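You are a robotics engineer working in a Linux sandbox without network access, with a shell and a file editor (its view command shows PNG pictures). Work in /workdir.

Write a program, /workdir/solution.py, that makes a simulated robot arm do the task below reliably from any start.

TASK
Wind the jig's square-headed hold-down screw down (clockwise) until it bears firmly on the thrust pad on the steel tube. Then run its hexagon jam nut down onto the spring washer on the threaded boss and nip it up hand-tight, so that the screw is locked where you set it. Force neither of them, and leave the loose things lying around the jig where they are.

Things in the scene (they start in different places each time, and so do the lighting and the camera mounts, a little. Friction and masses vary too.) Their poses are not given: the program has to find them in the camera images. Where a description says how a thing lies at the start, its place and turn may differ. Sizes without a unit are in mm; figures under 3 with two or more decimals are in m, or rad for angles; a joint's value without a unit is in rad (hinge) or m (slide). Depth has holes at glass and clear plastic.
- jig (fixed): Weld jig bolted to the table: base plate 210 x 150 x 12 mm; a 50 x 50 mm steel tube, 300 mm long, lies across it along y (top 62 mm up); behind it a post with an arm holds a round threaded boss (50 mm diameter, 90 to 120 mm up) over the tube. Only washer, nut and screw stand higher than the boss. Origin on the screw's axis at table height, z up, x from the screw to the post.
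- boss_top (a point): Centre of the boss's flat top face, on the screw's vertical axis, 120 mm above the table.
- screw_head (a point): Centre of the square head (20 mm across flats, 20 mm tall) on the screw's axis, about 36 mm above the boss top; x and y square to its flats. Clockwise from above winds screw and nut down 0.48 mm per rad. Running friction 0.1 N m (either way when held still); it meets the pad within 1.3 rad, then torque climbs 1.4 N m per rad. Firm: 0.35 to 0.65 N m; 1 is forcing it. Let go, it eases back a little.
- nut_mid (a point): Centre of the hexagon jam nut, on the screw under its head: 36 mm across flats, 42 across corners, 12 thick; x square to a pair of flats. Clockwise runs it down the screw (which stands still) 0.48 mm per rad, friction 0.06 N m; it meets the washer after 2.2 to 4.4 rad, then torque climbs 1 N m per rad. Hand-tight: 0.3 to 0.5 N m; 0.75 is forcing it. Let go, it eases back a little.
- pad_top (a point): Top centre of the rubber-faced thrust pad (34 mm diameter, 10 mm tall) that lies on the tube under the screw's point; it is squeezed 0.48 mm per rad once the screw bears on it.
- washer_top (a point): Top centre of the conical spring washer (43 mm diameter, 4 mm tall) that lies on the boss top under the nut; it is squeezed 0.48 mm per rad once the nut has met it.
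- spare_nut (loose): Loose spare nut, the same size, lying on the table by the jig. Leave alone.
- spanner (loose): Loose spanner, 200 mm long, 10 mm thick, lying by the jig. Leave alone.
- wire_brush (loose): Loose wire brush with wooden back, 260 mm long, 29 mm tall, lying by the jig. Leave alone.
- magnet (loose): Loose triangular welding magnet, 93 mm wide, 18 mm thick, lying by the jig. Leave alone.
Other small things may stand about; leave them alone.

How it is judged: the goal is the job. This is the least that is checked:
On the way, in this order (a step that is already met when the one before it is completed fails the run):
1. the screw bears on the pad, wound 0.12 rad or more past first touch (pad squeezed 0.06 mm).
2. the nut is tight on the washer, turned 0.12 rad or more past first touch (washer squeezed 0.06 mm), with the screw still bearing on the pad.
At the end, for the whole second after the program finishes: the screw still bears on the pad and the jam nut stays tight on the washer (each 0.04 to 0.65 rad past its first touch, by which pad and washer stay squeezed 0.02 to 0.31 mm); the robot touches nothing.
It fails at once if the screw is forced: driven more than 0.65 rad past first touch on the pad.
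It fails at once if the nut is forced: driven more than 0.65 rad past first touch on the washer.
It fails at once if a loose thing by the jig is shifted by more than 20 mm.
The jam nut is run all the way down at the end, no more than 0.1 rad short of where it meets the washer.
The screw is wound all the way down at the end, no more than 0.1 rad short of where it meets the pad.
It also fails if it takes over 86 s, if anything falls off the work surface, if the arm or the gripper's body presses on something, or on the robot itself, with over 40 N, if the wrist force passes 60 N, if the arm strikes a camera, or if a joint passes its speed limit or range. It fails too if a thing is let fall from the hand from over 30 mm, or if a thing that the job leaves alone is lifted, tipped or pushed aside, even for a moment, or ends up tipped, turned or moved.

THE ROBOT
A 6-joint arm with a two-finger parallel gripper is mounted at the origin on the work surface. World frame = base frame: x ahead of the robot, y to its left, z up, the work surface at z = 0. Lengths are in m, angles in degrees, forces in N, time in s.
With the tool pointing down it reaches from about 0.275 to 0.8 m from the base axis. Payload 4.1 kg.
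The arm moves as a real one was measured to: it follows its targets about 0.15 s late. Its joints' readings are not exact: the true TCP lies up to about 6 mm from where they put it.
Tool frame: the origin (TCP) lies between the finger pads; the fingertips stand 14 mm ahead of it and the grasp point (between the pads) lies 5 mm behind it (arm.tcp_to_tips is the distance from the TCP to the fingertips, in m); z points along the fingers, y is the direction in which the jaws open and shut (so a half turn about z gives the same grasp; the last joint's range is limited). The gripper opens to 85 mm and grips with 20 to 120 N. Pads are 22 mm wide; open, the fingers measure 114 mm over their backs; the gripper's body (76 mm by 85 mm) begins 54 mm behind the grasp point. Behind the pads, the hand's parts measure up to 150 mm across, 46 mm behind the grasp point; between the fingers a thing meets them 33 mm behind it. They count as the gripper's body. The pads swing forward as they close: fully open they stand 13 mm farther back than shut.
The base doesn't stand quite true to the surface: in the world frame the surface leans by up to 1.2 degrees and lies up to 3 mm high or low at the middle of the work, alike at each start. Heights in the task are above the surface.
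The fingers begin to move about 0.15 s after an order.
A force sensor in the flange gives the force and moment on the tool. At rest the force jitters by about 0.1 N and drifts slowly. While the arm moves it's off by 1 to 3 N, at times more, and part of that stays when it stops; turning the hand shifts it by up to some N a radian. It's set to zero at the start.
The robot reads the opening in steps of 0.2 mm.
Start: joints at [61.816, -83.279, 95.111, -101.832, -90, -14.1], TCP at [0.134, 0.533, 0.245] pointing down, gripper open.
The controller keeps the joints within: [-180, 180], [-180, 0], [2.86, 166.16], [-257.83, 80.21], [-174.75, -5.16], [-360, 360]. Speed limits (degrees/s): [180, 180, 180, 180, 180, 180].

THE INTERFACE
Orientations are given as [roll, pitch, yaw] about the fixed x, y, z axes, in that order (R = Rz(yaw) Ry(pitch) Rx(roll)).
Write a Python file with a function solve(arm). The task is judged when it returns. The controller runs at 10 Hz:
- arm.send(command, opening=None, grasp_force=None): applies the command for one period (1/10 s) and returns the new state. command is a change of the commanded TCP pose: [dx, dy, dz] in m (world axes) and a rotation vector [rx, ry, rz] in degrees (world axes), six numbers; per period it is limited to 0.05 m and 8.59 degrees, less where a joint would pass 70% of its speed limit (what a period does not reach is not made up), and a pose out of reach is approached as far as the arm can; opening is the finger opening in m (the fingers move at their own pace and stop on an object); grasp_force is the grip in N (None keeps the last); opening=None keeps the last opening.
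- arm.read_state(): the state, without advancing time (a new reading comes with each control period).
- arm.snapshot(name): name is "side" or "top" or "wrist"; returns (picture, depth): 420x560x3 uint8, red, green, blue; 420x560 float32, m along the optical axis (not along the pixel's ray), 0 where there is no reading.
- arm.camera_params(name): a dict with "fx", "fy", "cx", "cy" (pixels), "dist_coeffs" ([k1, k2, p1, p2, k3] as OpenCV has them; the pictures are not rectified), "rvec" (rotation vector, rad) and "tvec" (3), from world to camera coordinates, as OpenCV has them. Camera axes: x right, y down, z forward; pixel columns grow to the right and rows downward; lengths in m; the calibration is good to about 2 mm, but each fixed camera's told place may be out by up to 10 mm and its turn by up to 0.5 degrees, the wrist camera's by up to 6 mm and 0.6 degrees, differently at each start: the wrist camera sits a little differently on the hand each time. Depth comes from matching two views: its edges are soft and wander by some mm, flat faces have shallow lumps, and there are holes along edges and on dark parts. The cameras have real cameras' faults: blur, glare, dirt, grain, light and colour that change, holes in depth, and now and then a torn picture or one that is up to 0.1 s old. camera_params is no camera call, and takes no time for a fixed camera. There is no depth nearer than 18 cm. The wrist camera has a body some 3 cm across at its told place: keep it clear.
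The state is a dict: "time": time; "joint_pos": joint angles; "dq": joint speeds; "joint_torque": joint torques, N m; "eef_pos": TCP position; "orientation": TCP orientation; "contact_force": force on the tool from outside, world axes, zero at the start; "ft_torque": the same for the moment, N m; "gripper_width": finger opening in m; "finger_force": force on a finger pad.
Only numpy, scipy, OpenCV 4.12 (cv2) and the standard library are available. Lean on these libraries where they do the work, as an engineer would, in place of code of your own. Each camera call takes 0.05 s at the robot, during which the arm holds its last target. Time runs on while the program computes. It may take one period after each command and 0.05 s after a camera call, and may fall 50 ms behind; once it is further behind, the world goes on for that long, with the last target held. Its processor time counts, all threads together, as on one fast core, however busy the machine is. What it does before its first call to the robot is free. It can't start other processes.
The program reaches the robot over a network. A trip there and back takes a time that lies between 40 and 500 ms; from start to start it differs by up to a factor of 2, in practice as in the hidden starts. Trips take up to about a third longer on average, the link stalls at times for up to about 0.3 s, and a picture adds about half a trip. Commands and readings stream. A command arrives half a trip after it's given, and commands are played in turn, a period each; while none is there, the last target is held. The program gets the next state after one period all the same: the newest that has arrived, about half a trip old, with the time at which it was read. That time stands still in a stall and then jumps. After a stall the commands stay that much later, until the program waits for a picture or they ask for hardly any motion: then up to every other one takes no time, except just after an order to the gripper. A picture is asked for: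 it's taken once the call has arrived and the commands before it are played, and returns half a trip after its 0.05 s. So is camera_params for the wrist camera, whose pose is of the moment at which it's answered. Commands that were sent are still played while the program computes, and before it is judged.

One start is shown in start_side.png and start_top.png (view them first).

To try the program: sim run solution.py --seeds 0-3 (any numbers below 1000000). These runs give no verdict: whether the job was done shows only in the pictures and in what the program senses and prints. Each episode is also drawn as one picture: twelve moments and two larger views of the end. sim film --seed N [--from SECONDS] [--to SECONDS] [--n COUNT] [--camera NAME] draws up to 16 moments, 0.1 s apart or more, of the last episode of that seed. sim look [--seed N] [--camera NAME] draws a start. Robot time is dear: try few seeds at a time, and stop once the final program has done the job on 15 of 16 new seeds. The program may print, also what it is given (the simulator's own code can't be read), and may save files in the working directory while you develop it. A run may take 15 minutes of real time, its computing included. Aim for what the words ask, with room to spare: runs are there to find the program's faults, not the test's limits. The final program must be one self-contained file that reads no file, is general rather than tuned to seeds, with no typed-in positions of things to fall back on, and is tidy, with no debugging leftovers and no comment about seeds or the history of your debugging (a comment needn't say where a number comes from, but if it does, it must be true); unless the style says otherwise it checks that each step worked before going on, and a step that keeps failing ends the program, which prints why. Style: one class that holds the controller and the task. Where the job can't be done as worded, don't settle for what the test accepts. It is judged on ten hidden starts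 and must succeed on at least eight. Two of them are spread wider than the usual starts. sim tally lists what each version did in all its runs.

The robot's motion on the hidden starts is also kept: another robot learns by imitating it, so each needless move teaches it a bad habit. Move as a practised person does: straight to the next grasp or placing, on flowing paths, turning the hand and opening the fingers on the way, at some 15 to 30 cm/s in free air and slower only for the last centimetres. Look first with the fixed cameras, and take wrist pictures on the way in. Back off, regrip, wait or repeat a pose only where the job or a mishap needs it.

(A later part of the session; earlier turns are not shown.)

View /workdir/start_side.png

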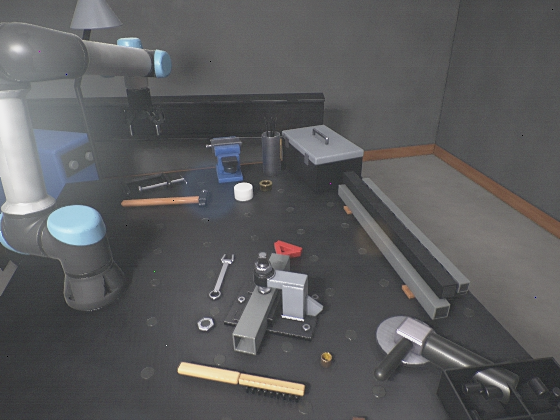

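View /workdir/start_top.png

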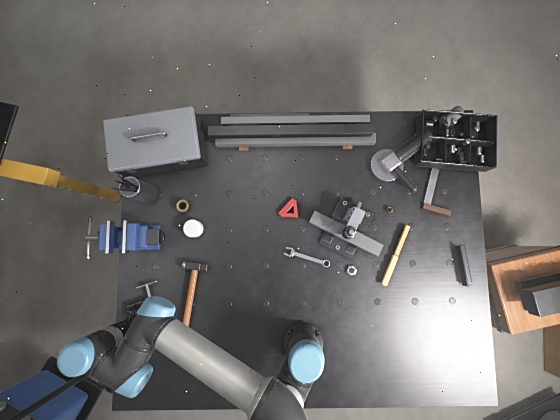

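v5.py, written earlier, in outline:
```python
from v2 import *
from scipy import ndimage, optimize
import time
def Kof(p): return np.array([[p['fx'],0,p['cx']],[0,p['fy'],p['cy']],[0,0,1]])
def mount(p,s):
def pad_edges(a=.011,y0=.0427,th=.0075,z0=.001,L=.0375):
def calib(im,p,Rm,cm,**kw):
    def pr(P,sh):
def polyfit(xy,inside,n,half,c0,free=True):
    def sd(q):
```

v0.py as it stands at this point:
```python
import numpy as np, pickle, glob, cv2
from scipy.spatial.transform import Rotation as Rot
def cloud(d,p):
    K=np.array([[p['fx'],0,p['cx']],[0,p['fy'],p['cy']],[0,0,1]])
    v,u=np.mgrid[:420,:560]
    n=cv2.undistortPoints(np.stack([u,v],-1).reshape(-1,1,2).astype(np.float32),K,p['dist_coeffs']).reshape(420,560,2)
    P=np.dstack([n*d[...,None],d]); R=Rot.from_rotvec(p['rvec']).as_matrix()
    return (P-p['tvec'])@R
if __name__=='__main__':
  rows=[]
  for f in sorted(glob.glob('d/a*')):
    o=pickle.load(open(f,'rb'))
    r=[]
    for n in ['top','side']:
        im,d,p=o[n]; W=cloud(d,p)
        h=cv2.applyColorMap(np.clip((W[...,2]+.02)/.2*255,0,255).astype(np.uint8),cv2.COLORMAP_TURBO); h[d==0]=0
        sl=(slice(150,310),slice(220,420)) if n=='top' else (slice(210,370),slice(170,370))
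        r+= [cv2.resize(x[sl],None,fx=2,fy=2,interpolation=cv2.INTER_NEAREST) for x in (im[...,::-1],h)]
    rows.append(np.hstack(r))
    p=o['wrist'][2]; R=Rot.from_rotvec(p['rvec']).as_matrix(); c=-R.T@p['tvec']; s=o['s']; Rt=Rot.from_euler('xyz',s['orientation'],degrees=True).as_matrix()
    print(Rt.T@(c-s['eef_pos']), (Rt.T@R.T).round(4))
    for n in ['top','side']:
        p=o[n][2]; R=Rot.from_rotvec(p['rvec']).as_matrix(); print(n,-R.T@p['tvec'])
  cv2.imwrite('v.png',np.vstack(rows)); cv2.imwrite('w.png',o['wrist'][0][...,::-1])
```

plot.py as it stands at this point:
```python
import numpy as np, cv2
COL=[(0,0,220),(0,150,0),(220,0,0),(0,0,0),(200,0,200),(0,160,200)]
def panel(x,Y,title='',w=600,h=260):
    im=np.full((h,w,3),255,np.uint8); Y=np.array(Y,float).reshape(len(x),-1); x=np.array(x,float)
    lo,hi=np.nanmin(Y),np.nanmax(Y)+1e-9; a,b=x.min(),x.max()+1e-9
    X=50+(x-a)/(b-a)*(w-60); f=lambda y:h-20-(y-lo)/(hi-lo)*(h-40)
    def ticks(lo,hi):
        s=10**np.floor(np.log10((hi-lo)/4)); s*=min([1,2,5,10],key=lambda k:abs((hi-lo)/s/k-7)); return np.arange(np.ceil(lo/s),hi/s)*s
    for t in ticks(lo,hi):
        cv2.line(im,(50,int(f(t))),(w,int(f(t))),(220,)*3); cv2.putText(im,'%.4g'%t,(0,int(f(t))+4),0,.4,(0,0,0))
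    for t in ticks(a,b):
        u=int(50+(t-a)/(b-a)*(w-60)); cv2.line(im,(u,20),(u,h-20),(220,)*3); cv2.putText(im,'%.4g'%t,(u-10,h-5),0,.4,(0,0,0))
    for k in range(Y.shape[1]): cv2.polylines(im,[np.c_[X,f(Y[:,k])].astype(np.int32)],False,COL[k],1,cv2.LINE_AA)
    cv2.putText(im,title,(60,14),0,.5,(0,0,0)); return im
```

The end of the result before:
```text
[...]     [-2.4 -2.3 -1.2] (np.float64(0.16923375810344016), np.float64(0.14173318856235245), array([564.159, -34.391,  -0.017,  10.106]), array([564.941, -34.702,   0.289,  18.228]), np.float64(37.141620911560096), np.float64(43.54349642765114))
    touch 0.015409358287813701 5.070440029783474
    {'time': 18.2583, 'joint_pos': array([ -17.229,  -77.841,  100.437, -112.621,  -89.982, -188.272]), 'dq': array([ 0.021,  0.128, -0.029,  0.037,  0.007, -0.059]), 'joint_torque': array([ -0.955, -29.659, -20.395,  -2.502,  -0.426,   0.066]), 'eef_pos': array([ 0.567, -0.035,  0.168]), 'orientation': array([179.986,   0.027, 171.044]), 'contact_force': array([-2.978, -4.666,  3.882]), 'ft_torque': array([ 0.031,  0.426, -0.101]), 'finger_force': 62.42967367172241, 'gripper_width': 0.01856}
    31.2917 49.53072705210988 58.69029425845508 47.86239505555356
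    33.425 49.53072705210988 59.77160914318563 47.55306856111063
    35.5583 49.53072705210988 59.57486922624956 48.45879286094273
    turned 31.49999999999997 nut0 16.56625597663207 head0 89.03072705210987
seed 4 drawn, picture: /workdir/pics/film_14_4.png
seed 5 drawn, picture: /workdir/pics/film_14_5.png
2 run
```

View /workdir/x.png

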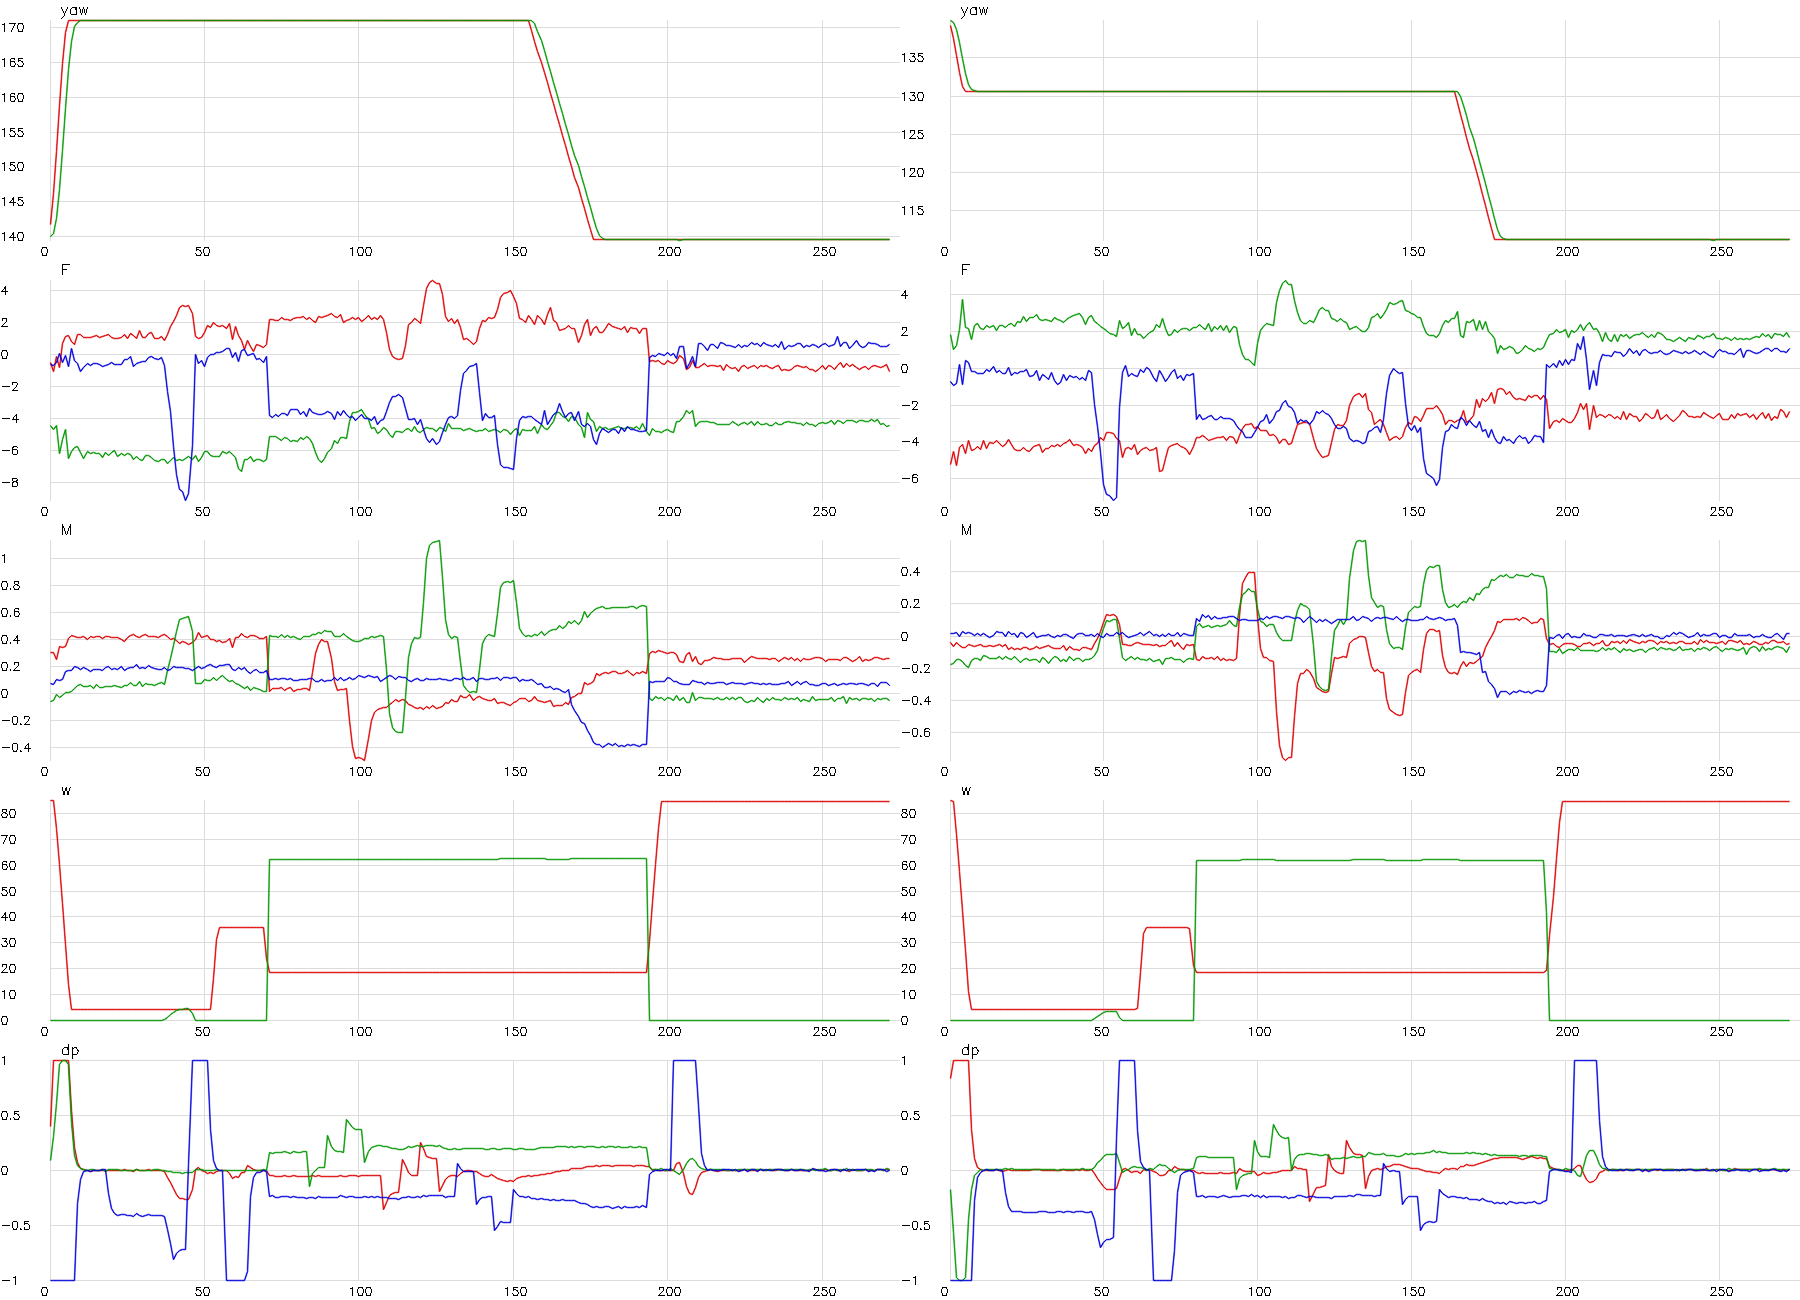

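```bash
cd /workdir; cat > v8.py <<'E'
from v5 import *
np.set_printoptions(precision=2,suppress=True,linewidth=200)
D=[]
for f in sorted(glob.glob('d/[bc]_*')):
    o=pickle.load(open(f,'rb')); Rm,cm=mount(o['w0'],o['s0']); p=o['w0']
    ims=[v[0] for v in o['views']]+([o['start'][0]] if 'start' in o else [])
    g=[]
    for im in ims:
        b=cv2.GaussianBlur(np.sqrt(im.astype(np.float32).mean(2)+4),(0,0),.8); gx,gy=cv2.Sobel(b,cv2.CV_32F,1,0),cv2.Sobel(b,cv2.CV_32F,0,1)
        g.append(np.dstack([gx,gy])*.1)
    D.append((f,o,g,np.median([calib(im,p,Rm,cm)[0] for im in ims],0)*1e3))
def model(q):
    an,af,th,ch,tl,zt=q; y0=42.7; z0=1
    E=[((8,y0,z0-ch),(-8,y0,z0-ch),14),((-af,y0+tl*3,z0-3),(-af,y0+tl*28,z0-28),14),((an,y0+2,z0+zt),(an,y0+th-.7,z0+zt),8),((an,y0+th,z0-1),(an,y0+th+tl*35,z0-35),14)]
    P=[];T=[]
    for sg in (1,-1):
        for p,q,n in E:
            p=np.array(p)*[1,sg,1]/1e3; q=np.array(q)*[1,sg,1]/1e3
            P.append(np.linspace(p,q,n)); T.append(np.tile((q-p)/np.linalg.norm(q-p),(n,1)))
    return np.vstack(P),np.vstack(T)
k1,k2=p['dist_coeffs'][:2]
def pr(P,sh):
    X=(P-cm-sh/1e3)@Rm; n=X[...,:2]/X[...,2:]; r=(n*n).sum(-1,keepdims=True)
    return n*(1+k1*r+k2*r*r)*[p['fx'],p['fy']]+[p['cx'],p['cy']]
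def score(PT,sh,g):
    P,T=PT; uv=pr(P,sh); t=pr(P+T*1e-3,sh)-uv; t/=np.linalg.norm(t,axis=1,keepdims=True); s=0
    for gr in g:
        v=np.stack([ndimage.map_coordinates(gr[...,k],uv.T[::-1],order=1) for k in (0,1)],-1)
        s+=np.sqrt(np.maximum(np.abs(v[:,0]*t[:,1]-v[:,1]*t[:,0])-np.abs((v*t).sum(-1)),0)+.01).mean()
    return s/len(g)
S=[d[3] for d in D]
def nm(f,x,st,n): return optimize.minimize(f,x,method='Nelder-Mead',options=dict(initial_simplex=np.vstack([x,x+np.diag(st)]),maxfev=n,xatol=.02,fatol=1e-4))
def outer(q):
    PT=model([q[0],q[0],q[1],q[2],q[3],0]); tot=0
    for i,d in enumerate(D):
        r=nm(lambda s:-score(PT,s,d[2]),S[i],[.4]*3,50); tot+=r.fun; S[i]=r.x
    return tot
r=nm(outer,np.array([10.7,6.7,0,0]),[.5,.5,1,.02],70); print(r.x*100,r.fun,outer(r.x))
for d,sh in zip(D,S):
    o=d[1]; A=[];B=[];Z=[]
    for i,(im,dp,_,s) in enumerate(o['views']):
        if s['eef_pos'][2]<.21: continue
        Rt=Rot.from_euler('xyz',s['orientation'],degrees=True).as_matrix()
        top,nt,q,h,e,e2=fine(dp,p,Rt@Rm,s['eef_pos']+Rt@(cm+sh/1e3),np.r_[s['eef_pos'][:2],.155])
        A.append(np.c_[np.eye(2),Rt[:2,:2]]); B.append(np.c_[q[:2],h[:2]]); Z.append(top)
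    x=np.linalg.lstsq(np.vstack(A),np.vstack(B),rcond=None)[0]
    print(d[0],d[3],sh,'e head',x[2:,0],'e nut',x[2:,1],'dz %.2f'%(Z[1]*1e3-170.65-.017*(x[0,0]-566)))
E
OMP_NUM_THREADS=1 python3 v8.py
```

```text
[976.96 818.26 107.56   1.01] -4.766196984110273 -4.766275895287838
d/b_4835.pkl [ 6.  -1.6  0.4] [ 6.58 -1.48 -1.14] e head [ 2.39 -0.13] e nut [2.05 0.22] dz 0.39
d/b_6063.pkl [ 4.4 -2.7  2.9] [ 5.02 -2.76  1.56] e head [ 2.34 -1.24] e nut [ 1.85 -1.38] dz 1.15
d/b_6777.pkl [ 1. -1.  4.] [ 1.4  -0.89  2.22] e head [ 2.35 -0.74] e nut [ 1.98 -1.03] dz 0.79
d/b_8541.pkl [3.7 3.3 2.7] [3.86 3.35 1.17] e head [ 1.98 -1.05] e nut [ 1.52 -0.74] dz 0.67
d/c_6691.pkl [-2.35 -2.   -1.55] [-2.26 -2.04 -3.26] e head [ 2.15 -0.18] e nut [ 1.82 -0.11] dz 0.65
d/c_7278.pkl [ 0.85 -0.7  -3.6 ] [ 0.83 -0.8  -5.24] e head [ 2.29 -0.68] e nut [ 1.86 -0.58] dz 1.02
```

```bash
cd /workdir; cat > v9.py <<'E'
from v0 import *
from plot import *
rows=[]
for f in sorted(glob.glob('d/[bc]_*')):
    o=pickle.load(open(f,'rb')); L=[l[2] for l in o['log'] if l[2]['finger_force']<.01]
    y=np.unwrap([s['orientation'][2] for s in L],period=360); F=np.array([s['contact_force'] for s in L]); M=np.array([s['ft_torque'] for s in L])
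    q=[s['joint_pos'][5] for s in L]
    rows.append(np.hstack([panel(y,F,'F'),panel(y,M[:,:2],'M'),panel(y,M[:,2],'Mz')]))
cv2.imwrite('x.png',np.vstack(rows))
E
python3 v9.py
```

View /workdir/x.png

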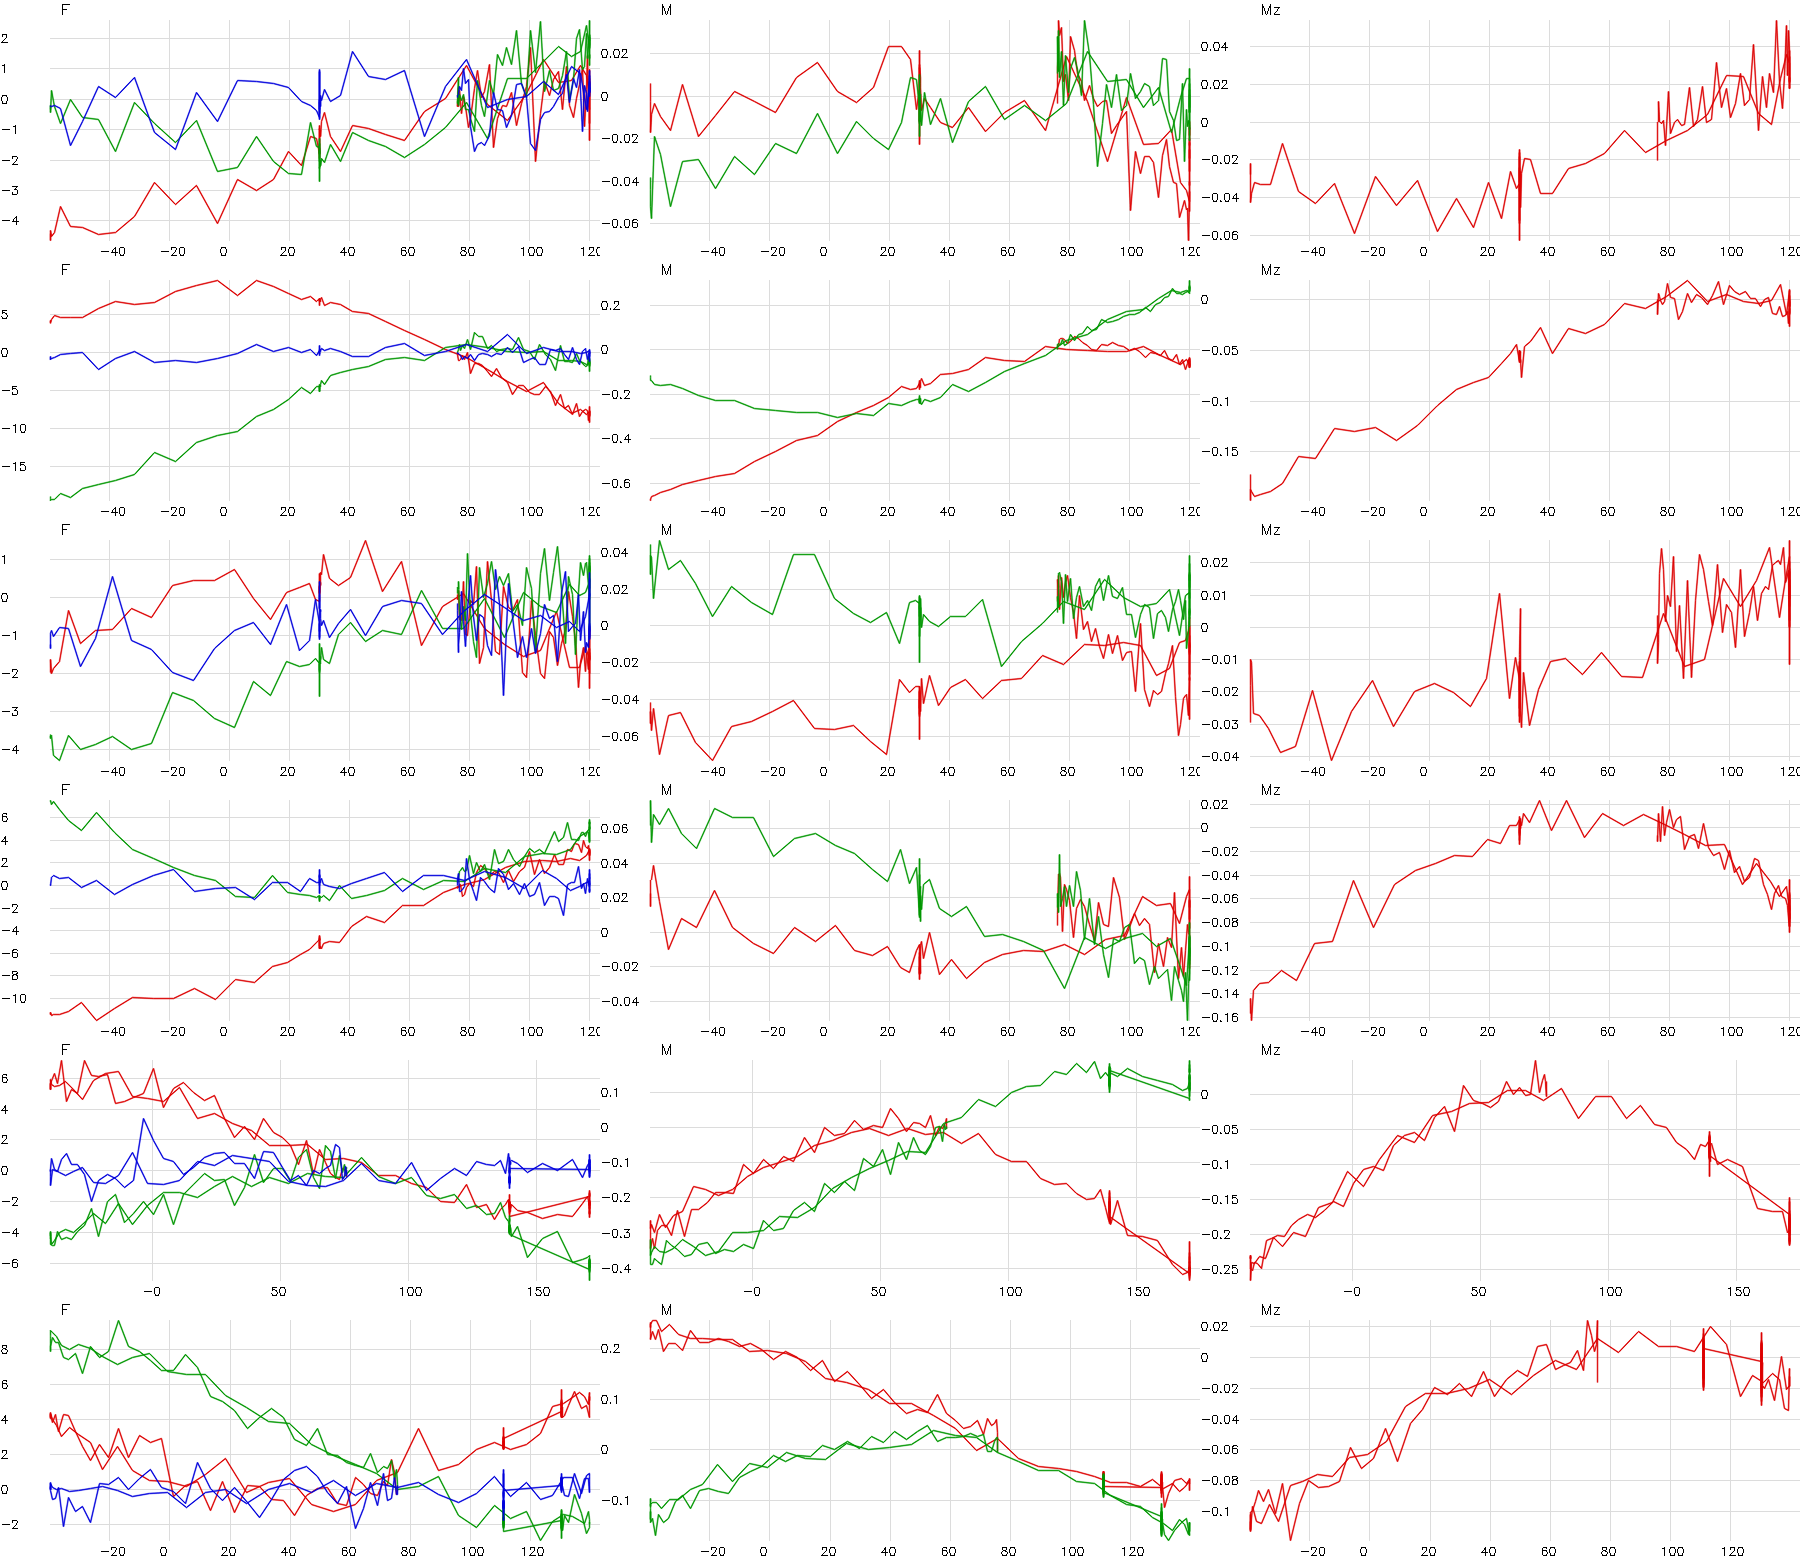

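```bash
cd /workdir; cat > solution.py <<'E'
"""Wind a jig's hold-down screw onto its pad, then lock it with the jam nut.

The top camera finds the jig. One wrist picture on the way in gives the screw's axis and the
turn of head and nut, with the finger pads in the picture fixing where the camera really sits.
Each part is then gripped once and turned to a set torque. Units: m, rad, N, s.
"""
from collections import namedtuple

import cv2
import numpy as np
from scipy.optimize import least_squares
from scipy.spatial.transform import Rotation
from scipy.special import expit

# flats: width across flats; bite: how far the fingertips reach below the part's top;
# gap: finger opening around it; friction, firm: running and final torque; rate: torque per rad
# once it bears; free: turn that is sure to be free; travel: turn by which it must be tight.
Part = namedtuple("Part", "name sides flats bite gap friction firm rate free travel")
SCREW = Part("screw", 4, 0.020, 0.015, 0.048, 0.10, 0.50, 1.4, 0.0, 2.2)
NUT = Part("nut", 6, 0.036, 0.009, 0.060, 0.06, 0.40, 1.0, 1.9, 5.3)

PITCH = 0.00048             # descent per rad
HEAD_TOP = 0.166            # above the table
HEAD_TO_NUT = 0.028         # from the head's top down to the nut's top
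EASE_BACK = 0.17            # how far the screw springs back when let go
LOOK_HEIGHT = 0.07          # TCP above the head, which keeps the head in depth range
WIND_UP = np.radians(160)   # hand's yaw from the jig's bearing: leaves room to turn clockwise
PERIOD = 0.1
GRIP_FORCE = 60.0
OPEN = 0.085
TRIES = 3
CELL = 0.007                # of the height map

# Edges of one fully open pad as the wrist camera sees them: (from, to, samples), tool frame, mm.
PAD_EDGES = (((8.0, 42.7, -0.1), (-8.0, 42.7, -0.1), 14),
             ((-9.8, 42.7, -2.0), (-9.8, 43.0, -27.0), 14),
             ((9.8, 44.7, 1.0), (9.8, 50.2, 1.0), 8),
             ((9.8, 50.9, 0.0), (9.8, 51.2, -34.0), 14))
# Mean error of the camera place fitted to those edges, measured by touch and by opposite views.
PAD_FIT_BIAS = np.array([0.0020, -0.0006, -0.0008])


class JigLocker:
    def __init__(self, arm):
        self.arm = arm
        self.templates = [self.jig_template(a) for a in np.radians(np.arange(0, 360, 10))]
        self.state = arm.read_state()
        self.pos = np.array(self.state["eef_pos"])      # pos, yaw and lean are the commanded pose
        self.rot = self.rotation_of(self.state)
        self.yaw = np.radians(self.state["orientation"][2])
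        self.lean = np.zeros(3)                         # rotation vector from z to the hand's axis
        self.unloaded = []      # (yaw, force, torque) read with an empty hand
        self.pad_views = []     # wrist pictures with the fingers fully open
        self.lens = self.mount_rot = self.mount_pos = None
        self.top_normal = self.up = None
        self.top = {}           # part -> centre of its top face
        self.flat = {}          # part -> direction square to a pair of its flats

    # ---------------------------------------------------------------- the task

    def run(self):
        self.note_wrist_camera()
        self.top[SCREW] = self.find_jig()
        self.look(np.arctan2(self.top[SCREW][1], self.top[SCREW][0]) + WIND_UP)

        self.take_hold(SCREW)
        nut_from_head = self.flat[NUT] - self.yaw
        self.tighten(SCREW)
        self.flat[NUT] = self.yaw + EASE_BACK + nut_from_head    # the nut rides with the screw
        self.release(NUT.gap)

        self.take_hold(NUT)
        self.tighten(NUT)
        self.withdraw()

    def take_hold(self, part):
        """Come down around the part and grip it across its flats; look again after a miss."""
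        step = 2 * np.pi / part.sides
        for attempt in range(TRIES):
            if attempt:
                self.release(OPEN)
                self.look(self.yaw)
            jaws = self.flat[part] + np.pi / 2
            yaw = self.yaw + self.wrap(jaws - self.yaw, step)
            grasp = self.top[part] + self.up * (self.arm.tcp_to_tips - part.bite)
            self.move(grasp, yaw, speed=0.12, opening=part.gap)
            self.send(opening=0.0)
            held = self.wait_for(lambda s: s["finger_force"] > 0.7 * GRIP_FORCE)
            width = self.state["gripper_width"]
            if held and -0.004 < width - part.flats < 0.002:
                return
            print(f"missed the {part.name}'s flats: fingers at {width * 1000:.1f} mm")
        raise RuntimeError(f"could not grip the {part.name} across its flats")

    def tighten(self, part):
        """Turn the held part clockwise until it bears with its set torque.

        The command leads the last reading by no more than the turn that would raise the torque
        to the set value, so late readings slow the turn but cannot make it overshoot.
        """
        start, readings = self.yaw, []
        deadline = self.state["time"] + 8.0 + part.travel / 0.2
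        step = 0.0
        while self.state["time"] < deadline:
            yaw, force, torque = self.reading()
            if not readings or self.state["time"] > seen:
                readings.append((yaw, torque))
            seen = self.state["time"]
            yaws, torques = np.transpose(readings[-3:])
            torques = torques - self.torque_bias(yaws, part, readings)
            force = force - self.force_bias(yaw)

            turned, lead = start - self.yaw, yaw - self.yaw
            if torques.mean() > part.firm - 0.025 and lead < 0.03:
                print(f"{part.name} tight: {torques.mean():.2f} N m after {turned:.2f} rad")
                return
            if turned > part.travel:
                raise RuntimeError(f"the {part.name} did not tighten in {turned:.1f} rad")
            if self.state["finger_force"] < 0.3 * GRIP_FORCE:
                raise RuntimeError(f"lost hold of the {part.name}")
            if np.linalg.norm(force) > 40.0:
                raise RuntimeError(f"the hand binds on the {part.name}")

            room = (part.firm - torques[-2:].mean()) / part.rate + self.yaw - yaws[-2:].mean()
            if torques[-1] < part.friction + 0.1:
                room = max(room, min(part.free + 0.3 - turned, 0.6 - lead))
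            step = np.clip(0.5 * room, 0.0, min(step + 0.025, 0.12))
            give = 1e-5 * (force - np.clip(force, -3.0, 3.0))    # yield to any side or end load
            self.send(self.pos + give - self.up * PITCH * step, self.yaw - step)
        raise RuntimeError(f"the {part.name} did not reach its torque in time")

    def release(self, opening):
        self.send(opening=opening)
        if not self.wait_for(lambda s: s["gripper_width"] > opening - 0.016
                             and s["finger_force"] < 1.0):
            raise RuntimeError("the fingers did not open")

    def withdraw(self):
        """Let go and rise clear of the screw."""
        self.release(NUT.gap)
        self.move(self.top[SCREW] + self.up * LOOK_HEIGHT, self.yaw, speed=0.2)

    # ---------------------------------------------------------------- motion

    @staticmethod
    def wrap(angle, period=2 * np.pi):
        return (angle + period / 2) % period - period / 2

    @staticmethod
    def rotation_of(state):
        return Rotation.from_euler("xyz", state["orientation"], degrees=True)

    def send(self, pos=None, yaw=None, opening=None):
        """Command a pose for one period; what is not given stays as it is."""
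        pos = self.pos if pos is None else pos
        self.yaw = self.yaw if yaw is None else yaw
        rot = Rotation.from_rotvec(self.lean) * Rotation.from_euler("xz", [np.pi, self.yaw])
        command = np.r_[pos - self.pos, (rot * self.rot.inv()).as_rotvec(degrees=True)]
        self.pos, self.rot = pos, rot
        before = self.state["time"]
        self.state = self.arm.send(command, opening, None if opening is None else GRIP_FORCE)
        if self.state["time"] > before and self.state["finger_force"] < 0.5:
            self.unloaded.append(self.reading())

    def move(self, pos, yaw, speed, opening=None):
        """Go straight to a pose square to the jig, easing in and out."""
        p0, yaw0, lean0 = self.pos, self.yaw, self.lean
        lean = np.cross([0.0, 0.0, 1.0], self.up)
        cruise = max(np.linalg.norm(pos - p0) / speed, abs(yaw - yaw0) / 1.1, 0.3)
        count = int(np.ceil(cruise / PERIOD))
        pace = np.convolve(np.ones(count), np.hanning(min(count, 6) + 2)[1:-1])
        for share in np.cumsum(pace) / pace.sum():
            self.lean = lean0 + share * (lean - lean0)
            self.send(p0 + share * (pos - p0), yaw0 + share * (yaw - yaw0), opening)
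            opening = None

    def wait_for(self, done, timeout=3.0):
        for _ in range(round(timeout / PERIOD)):
            if done(self.state):
                return True
            self.send()
        return False

    # ---------------------------------------------------------------- force sensing

    def reading(self):
        """The hand's unwrapped yaw, the force on it, and the torque resisting a clockwise turn."""
        yaw = self.yaw + self.wrap(np.radians(self.state["orientation"][2]) - self.yaw)
        axis = -self.rotation_of(self.state).apply([0.0, 0.0, 1.0])
        return yaw, np.array(self.state["contact_force"]), self.state["ft_torque"] @ axis

    def force_bias(self, yaw):
        """What the empty hand reads at this yaw: a fixed part and one that turns with the hand."""
        yaws, forces, _ = map(np.array, zip(*self.unloaded))
        terms = np.c_[np.ones(len(yaws)), np.exp(1j * yaws)]
        fit = np.linalg.lstsq(terms, forces[:, 0] + 1j * forces[:, 1], rcond=None)[0]
        side = fit[0] + fit[1] * np.exp(1j * yaw)
        return np.array([side.real, side.imag, np.median(forces[-10:, 2])])

    def torque_bias(self, at, part, readings):
        """The torque reading's zero, a sinusoid of yaw, at the yaws `at`.

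        It is fitted to the empty hand's readings and to those of this turn which lie so far back
        that the part was still running free, with its friction as a further unknown.
        """
        def terms(yaws, running):
            ones = np.ones(len(yaws))
            return np.c_[ones, np.cos(yaws), np.sin(yaws), running * ones]

        yaws, _, torques = map(np.array, zip(*self.unloaded))
        run = np.array(readings)
        behind = (part.firm - part.friction) / part.rate + 0.12
        run = run[(run[:, 0] > run[-1, 0] + behind) & (run[:, 0] < run[0, 0] - 0.08)]
        prior = np.diag([0.0, 0.1, 0.1, 2.0])
        fit = np.linalg.lstsq(np.vstack([terms(yaws, 0), terms(run[:, 0], 1), prior]),
                              np.r_[torques, run[:, 1], prior @ [0, 0, 0, part.friction]],
                              rcond=None)[0]
        return terms(at, 0) @ fit

    # ---------------------------------------------------------------- vision

    @staticmethod
    def intrinsics(params):
        matrix = [[params["fx"], 0, params["cx"]], [0, params["fy"], params["cy"]], [0, 0, 1]]
        return np.array(matrix, float), np.array(params["dist_coeffs"], float)

    @staticmethod
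    def camera_pose(params):
        rot = Rotation.from_rotvec(params["rvec"]).inv()
        return rot, -rot.apply(params["tvec"])

    @staticmethod
    def cloud(depth, lens, rot, origin):
        """World points of the pixels that have depth."""
        rows, cols = np.nonzero(depth > 0)
        if len(rows) < 1000:
            return np.zeros((0, 3))
        rays = cv2.undistortPoints(np.c_[cols, rows].astype(np.float32)[:, None], *lens)[:, 0]
        rays = np.c_[rays, np.ones(len(rays))] * depth[rows, cols, None]
        return origin + rays @ rot.as_matrix().T

    @staticmethod
    def table_plane(points):
        """The table as z = a x + b y + c, or None if too little of it is seen."""
        points = points[np.abs(points[:, 2]) < 0.035][::15]
        if len(points) < 300:
            return None
        terms = np.c_[points[:, :2], np.ones(len(points))]
        keep = np.abs(points[:, 2] - np.median(points[:, 2])) < 0.012
        for tolerance in (0.008, 0.005, 0.004, 0.004):
            plane = np.linalg.lstsq(terms[keep], points[keep, 2], rcond=None)[0]
            keep = np.abs(terms @ plane - points[:, 2]) < tolerance
        return plane

    @staticmethod
    def jig_template(angle):
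        """Height map of tube, arm, boss and head, centred on the screw."""
        x, y = np.mgrid[-24:25, -24:25] * CELL
        u, v = x * np.cos(angle) + y * np.sin(angle), y * np.cos(angle) - x * np.sin(angle)
        heights = np.zeros(x.shape, np.float32)
        heights[(abs(u) < 0.025) & (abs(v) < 0.15)] = 0.062
        heights[(u > 0) & (u < 0.105) & (abs(v) < 0.022)] = 0.115
        heights[np.hypot(u, v) < 0.025] = 0.13
        heights[np.hypot(u, v) < 0.012] = HEAD_TOP
        return heights

    def find_jig(self):
        """Rough place of the head's top, from the jig's shape in the top camera's height map."""
        params = self.arm.camera_params("top")
        corner, shape = np.array([0.07, -0.77]), (130, 220)
        for _ in range(TRIES):
            depth = self.arm.snapshot("top")[1]
            points = self.cloud(depth, self.intrinsics(params), *self.camera_pose(params))
            cells = np.floor((points[:, :2] - corner) / CELL).astype(int)
            keep = np.all((cells >= 0) & (cells < shape), axis=1)
            points, cells = points[keep], cells[keep]
            plane = self.table_plane(points)
            if plane is None:
                continue
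            height = points[:, 2] - points[:, :2] @ plane[:2] - plane[2]
            grid = np.zeros(shape, np.float32)
            np.maximum.at(grid, tuple(cells.T), np.minimum(height, 0.25).astype(np.float32))
            score = np.max([cv2.matchTemplate(grid, template, cv2.TM_CCOEFF_NORMED)
                            for template in self.templates], axis=0)
            cell = np.array(np.unravel_index(score.argmax(), score.shape))
            centre = corner + (cell + len(self.templates[0]) / 2) * CELL
            screw = (np.linalg.norm(points[:, :2] - centre, axis=1) < 0.03) & (height > 0.135)
            if score.max() > 0.65:
                self.up = self.top_normal = np.r_[-plane[:2], 1.0]
                return np.r_[points[screw, :2].mean(axis=0) if screw.any() else centre, HEAD_TOP]
        raise RuntimeError("the top camera does not show the jig")

    def note_wrist_camera(self):
        """Take the camera's told place on the hand, and a first picture of the pads."""
        params = self.arm.camera_params("wrist")
        rot, origin = self.camera_pose(params)
        self.lens = self.intrinsics(params)
        self.mount_rot = self.rot.inv() * rot
        self.mount_pos = self.rot.inv().apply(origin - self.pos)
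        self.pad_views.append(self.arm.snapshot("wrist")[0])

    def true_mount(self):
        """The wrist camera's place on the hand that best lays the pads' edges on the pictures'."""
        lines = [np.linspace(a, b, n) * [1, side, 1] / 1000
                 for side in (1, -1) for a, b, n in PAD_EDGES]
        edge = np.vstack(lines)
        ahead = np.vstack([line + (line[1] - line[0]) for line in lines])
        matrix, distortion = self.lens

        def project(points, places):
            seen = (points - places[:, None]) @ self.mount_rot.as_matrix()
            flat = (seen[..., :2] / seen[..., 2:]).astype(np.float32)
            r2 = flat[..., :1] ** 2 + flat[..., 1:] ** 2
            flat = flat * (1 + distortion[0] * r2 + distortion[1] * r2 ** 2)
            return (flat * matrix.diagonal()[:2] + matrix[:2, 2]).astype(np.float32)

        best = self.mount_pos + PAD_FIT_BIAS
        tx, ty = (project(ahead, best[None]) - project(edge, best[None]))[0].T
        tx, ty = (tx, ty) / np.hypot(tx, ty)
        greys = [np.sqrt(cv2.cvtColor(cv2.medianBlur(view, 3), cv2.COLOR_RGB2GRAY) + np.float32(4))
                 for view in self.pad_views]
        for blur, spacing, reach in ((1.4, 0.001, 8), (0.8, 0.0003, 5)):
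            offsets = np.indices([2 * reach + 1] * 3).reshape(3, -1).T - reach
            places = best + spacing * offsets[np.linalg.norm(offsets, axis=1) <= reach]
            pixels, score = project(edge, places), 0.0
            for grey in greys:
                soft = cv2.GaussianBlur(grey, (0, 0), blur)
                gx, gy = (cv2.remap(cv2.Sobel(soft, -1, *order), pixels, None, cv2.INTER_LINEAR)
                          for order in ((1, 0), (0, 1)))
                across = np.abs(gx * ty - gy * tx) - np.abs(gx * tx + gy * ty)
                score = score + np.sqrt(np.maximum(across, 0)).mean(axis=1)
            best = places[score.argmax()]
        return best - PAD_FIT_BIAS

    def look(self, yaw):
        """Go over the screw and measure head and nut; after a bad picture, try from another side."""
        for attempt in range(TRIES + 1):
            if attempt != 1:
                self.move(self.top[SCREW] + self.up * LOOK_HEIGHT, yaw, speed=0.27)
                for _ in range(3):      # the arm follows late
                    self.send()
                yaw += 0.4
            picture, depth = self.arm.snapshot("wrist")
            self.pad_views.append(picture)
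            origin = self.pos + self.rot.apply(self.true_mount())
            if self.measure(self.cloud(depth, self.lens, self.rot * self.mount_rot, origin), origin):
                return
            print("no clear view of head and nut")
        raise RuntimeError("the wrist camera does not show the screw's head and the nut")

    def measure(self, points, origin):
        """Fit the head's square and the nut's hexagon; keep them if they agree with each other."""
        plane = self.table_plane(points)
        points = points[np.linalg.norm(points[:, :2] - self.top[SCREW][:2], axis=1) < 0.09]
        z = points[:, 2]

        def on_level(level):
            return origin[:2] + (points - origin)[:, :2] * ((level - origin[2]) / (z - origin[2]))[:, None]

        near = np.linalg.norm(points[:, :2] - self.top[SCREW][:2], axis=1) < 0.045
        near &= np.abs(z - HEAD_TOP) < 0.02
        if plane is None or near.sum() < 300:
            return False
        face = near & (np.abs(z - np.sort(z[near])[-100]) < 0.002)
        head_z, centre = np.median(z[face]), np.median(points[face, :2], axis=0)
        xy = on_level(head_z)
        use = np.linalg.norm(xy - centre, axis=1) < 0.019
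        head = self.fit_polygon(SCREW, xy[use], z[use] > head_z - 0.0025, centre)
        if head is None:
            return False

        radius = np.linalg.norm(points[:, :2] - head[:2], axis=1)
        face = (radius > 0.013) & (radius < 0.017) & (np.abs(head_z - HEAD_TO_NUT - z) < 0.004)
        if face.sum() < 100:
            return False
        nut_z = np.median(z[face])
        xy = on_level(nut_z)
        radius = np.linalg.norm(xy - head[:2], axis=1)
        use = (radius > 0.012) & (radius < 0.026) & (z < nut_z + 0.002)
        nut = self.fit_polygon(NUT, xy[use], z[use] > nut_z - 0.002, head[:2])
        if nut is None or np.linalg.norm(nut[:2] - head[:2]) > 0.003:
            return False

        up = self.top_normal + np.r_[-plane[:2], 1.0]
        self.up = up / np.linalg.norm(up)
        middle = np.r_[(head[:2] + nut[:2]) / 2, (head_z + nut_z) / 2]
        rise = self.up * (head_z - nut_z) / 2
        self.top = {SCREW: middle + rise, NUT: middle - rise}
        self.flat = {SCREW: head[2], NUT: nut[2]}
        return True

    @staticmethod
    def fit_polygon(part, xy, inside, centre):
        """(x, y, turn) of the part's outline that best parts inside from outside, or None."""
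        if min(inside.sum(), (~inside).sum()) < 150:
            return None
        xy, half = (xy - centre) * 1000, part.flats * 500
        sides = np.arange(part.sides) * 2 * np.pi / part.sides

        def misfit(q):
            normals = np.array([np.cos(sides + q[2]), np.sin(sides + q[2])])
            outside = ((xy - q[:2]) @ normals).max(axis=1) - q[3]
            return np.r_[expit(-2 * outside) - inside, 2 * (q[3] - half)]

        starts = [np.array([0, 0, turn, half]) for turn in np.linspace(0, sides[1], 8, False)]
        fit = least_squares(misfit, min(starts, key=lambda q: np.sum(misfit(q) ** 2)),
                            x_scale=[1, 1, 0.1, 1], ftol=1e-4)
        if abs(fit.x[3] - half) > 1.5 or np.mean(np.abs(fit.fun) > 0.5) > 0.06:
            return None
        return np.r_[centre + fit.x[:2] / 1000, fit.x[2]]


def solve(arm):
    locker = JigLocker(arm)
    try:
        locker.run()
    except RuntimeError as failure:
        print(f"stopped: {failure}")
        if locker.state["finger_force"] > 1.0:
            locker.withdraw()
E
cat > off.py <<'E'
import pickle,glob,time,sys,numpy as np
from solution import *
np.set_printoptions(precision=2,suppress=True,linewidth=200)
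class Fake:
    tcp_to_tips=.014
    def __init__(s,o): s.o=o
    def read_state(s): return s.o['s0']
    def camera_params(s,n): return s.o['top'][2] if n=='top' else s.o['w0']
    def snapshot(s,n): return s.o['top'][:2] if n=='top' else s.o['views'][0][:2]
for f in sorted(glob.glob('d/[bc]_*')):
    o=pickle.load(open(f,'rb')); J=JigLocker(Fake(o)); J.note_wrist_camera(); t=time.process_time(); g=J.find_jig(); print(f,g*1e3,J.up*1e3,time.process_time()-t)
    for im,d,_,s in o['views']:
        J.pad_views=[im]; t=time.process_time(); m=J.true_mount(); t1=time.process_time(); R=J.rotation_of(s); org=s['eef_pos']+R.apply(m); J.top={SCREW:g}
        ok=J.measure(J.cloud(d,J.lens,R*J.mount_rot,org),org)
        print('  ',(m-J.mount_pos)*1e3,ok,ok and (J.top[SCREW]*1e3,J.top[NUT][2].round(4),np.degrees(list(J.flat.values()))%[90,60],J.up[:2]*1e3),'%.2f %.2f'%(t1-t,time.process_time()-t1))
E
OMP_NUM_THREADS=1 python3 off.py
```

```text
d/b_4835.pkl [554.97  12.83 166.  ] [ -16.87   -4.1  1000.  ] 0.9776671179999998
   [ 4.3 -0.7 -0.3] True (array([548.08,   6.67, 169.92]), np.float64(0.1417), array([65.39, 28.74]), array([-19.56,  -1.75])) 0.05 0.07
   [ 4.6 -0.7 -0.6] True (array([547.73,   7.01, 170.3 ]), np.float64(0.142), array([63.98, 28.99]), array([-19.49,  -1.74])) 0.03 0.07
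   [ 4.7 -1.  -0.4] True (array([547.73,   6.04, 170.16]), np.float64(0.1421), array([58.91, 26.75]), array([-18.28,   1.77])) 0.04 0.08
   [ 4.7 -1.  -0.4] True (array([547.86,   6.3 , 170.2 ]), np.float64(0.1422), array([57.63, 25.03]), array([-18.29,   1.84])) 0.04 0.07
   [ 4.7 -1.  -0.7] True (array([547.06,   5.75, 170.36]), np.float64(0.1424), array([56.41, 21.77]), array([-14.86,   0.62])) 0.03 0.07
d/b_6063.pkl [551.25 112.66 166.  ] [ -11.61   -4.27 1000.  ] 0.6618572220000001
   [ 2.7 -2.   2.6] True (array([547.1 , 109.41, 170.55]), np.float64(0.1431), array([ 6.23, 34.83]), array([-12.06,   2.06])) 0.04 0.07
   [ 3. -2.  3.] True (array([547.19, 110.26, 170.12]), np.float64(0.1426), array([ 6.28, 33.88]), array([-12.02,   2.03])) 0.04 0.09
   [ 3.  -2.3  2.4] True (array([547.67, 110.95, 170.67]), np.float64(0.1435), array([ 0.46, 31.46]), array([-11.83,  -4.11])) 0.03 0.09
   [ 3.  -2.3  2. ] False False 0.05 0.11
   [ 2.7 -2.   2.3] True (array([547.78, 110.79, 170.69]), np.float64(0.1436), array([86.29, 24.88]), array([-17.92,  -4.22])) 0.05 0.50
d/b_6777.pkl [535.46 -49.79 166.  ] [ -12.95    3.47 1000.  ] 0.07133080699999983
   [-0.7  0.   3.3] True (array([536.18, -50.33, 170.07]), np.float64(0.1417), array([ 2.32, 47.21]), array([-13.73,   6.05])) 0.03 0.09
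   [-0.7  0.   3.3] True (array([536.48, -49.82, 169.92]), np.float64(0.1417), array([ 2.64, 47.51]), array([-13.77,   6.05])) 0.04 0.08
   [-0.6 -0.4  2.6] True (array([536.27, -49.63, 170.53]), np.float64(0.1426), array([87.8 , 43.06]), array([-12.33,   2.4 ])) 0.03 0.08
   [-0.6 -0.4  3.2] False False 0.03 0.08
   [-1.  -0.3  3. ] True (array([536.36, -49.86, 170.21]), np.float64(0.1422), array([83.93, 40.94]), array([-16.01,   1.05])) 0.04 0.08
d/b_8541.pkl [533.46  60.3  166.  ] [ -11.06   -9.84 1000.  ] 0.08486268299999988
   [1.7 4.  1.7] True (array([540.69,  43.01, 170.36]), np.float64(0.1423), array([29.01, 31.16]), array([-14.26,  -1.66])) 0.04 0.08
   [2.  4.  1.3] True (array([540.24,  44.13, 170.8 ]), np.float64(0.1426), array([26.59, 29.53]), array([-14.28,  -1.66])) 0.05 0.09
   [2. 4. 2.] True (array([540.37,  44.16, 170.02]), np.float64(0.142), array([21.45, 28.2 ]), array([-12.56,  -3.77])) 0.05 0.09
   [2. 4. 2.] False False 0.04 0.04
   [2.  4.  1.7] True (array([540.67,  44.07, 170.21]), np.float64(0.1424), array([18.47, 21.7 ]), array([-14.63,  -5.54])) 0.04 0.07
d/c_6691.pkl [561.96 -29.75 166.  ] [ -13.06   -2.8  1000.  ] 0.07949544099999972
   [-4.7 -1.3 -1.9] True (array([565.17, -35.57, 169.97]), np.float64(0.1428), array([ 2.75, 22.43]), array([-14.58,   0.76])) 0.04 0.07
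   [-4.4 -1.3 -1.9] True (array([566.52, -35.09, 170.  ]), np.float64(0.1424), array([88.77, 16.4 ]), array([-15.59,  -0.18])) 0.04 0.08
   [-4.  -1.3 -2.7] True (array([566.06, -34.79, 170.46]), np.float64(0.143), array([58.9 , 47.83]), array([-15.57,  -0.19])) 0.04 0.07
   [-4.  -1.6 -2.7] True (array([565.82, -35.06, 170.52]), np.float64(0.143), array([59.52, 47.55]), array([-15.52,  -0.22])) 0.05 0.09
   [-4.  -1.3 -2.7] True (array([566.05, -34.73, 170.59]), np.float64(0.1428), array([59.6 , 48.47]), array([-15.56,  -0.16])) 0.05 0.08
d/c_7278.pkl [591.7    4.43 166.  ] [ -10.86   -2.35 1000.  ] 0.4364124629999999
   [-1.3 -0.3 -5. ] True (array([601.66,  -0.64, 172.01]), np.float64(0.1444), array([52.11, 50.89]), array([-13.64,  -1.62])) 0.04 0.08
   [-1.3  0.  -4.4] True (array([601.76,  -0.87, 171.5 ]), np.float64(0.1435), array([48.52, 45.61]), array([-14.85,   2.17])) 0.03 0.06
   [-1.  -0.3 -4.1] True (array([601.42,  -0.46, 171.02]), np.float64(0.1431), array([24.03, 22.81]), array([-13.86,   2.31])) 0.03 0.07
   [-1.  -0.3 -4.1] True (array([601.5 ,  -0.49, 170.92]), np.float64(0.143), array([24.74, 24.59]), array([-13.92,   2.35])) 0.04 0.07
   [-1.  -0.3 -4.1] True (array([601.54,  -0.43, 170.9 ]), np.float64(0.1431), array([25.56, 24.77]), array([-13.86,   2.23])) 0.03 0.07
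```

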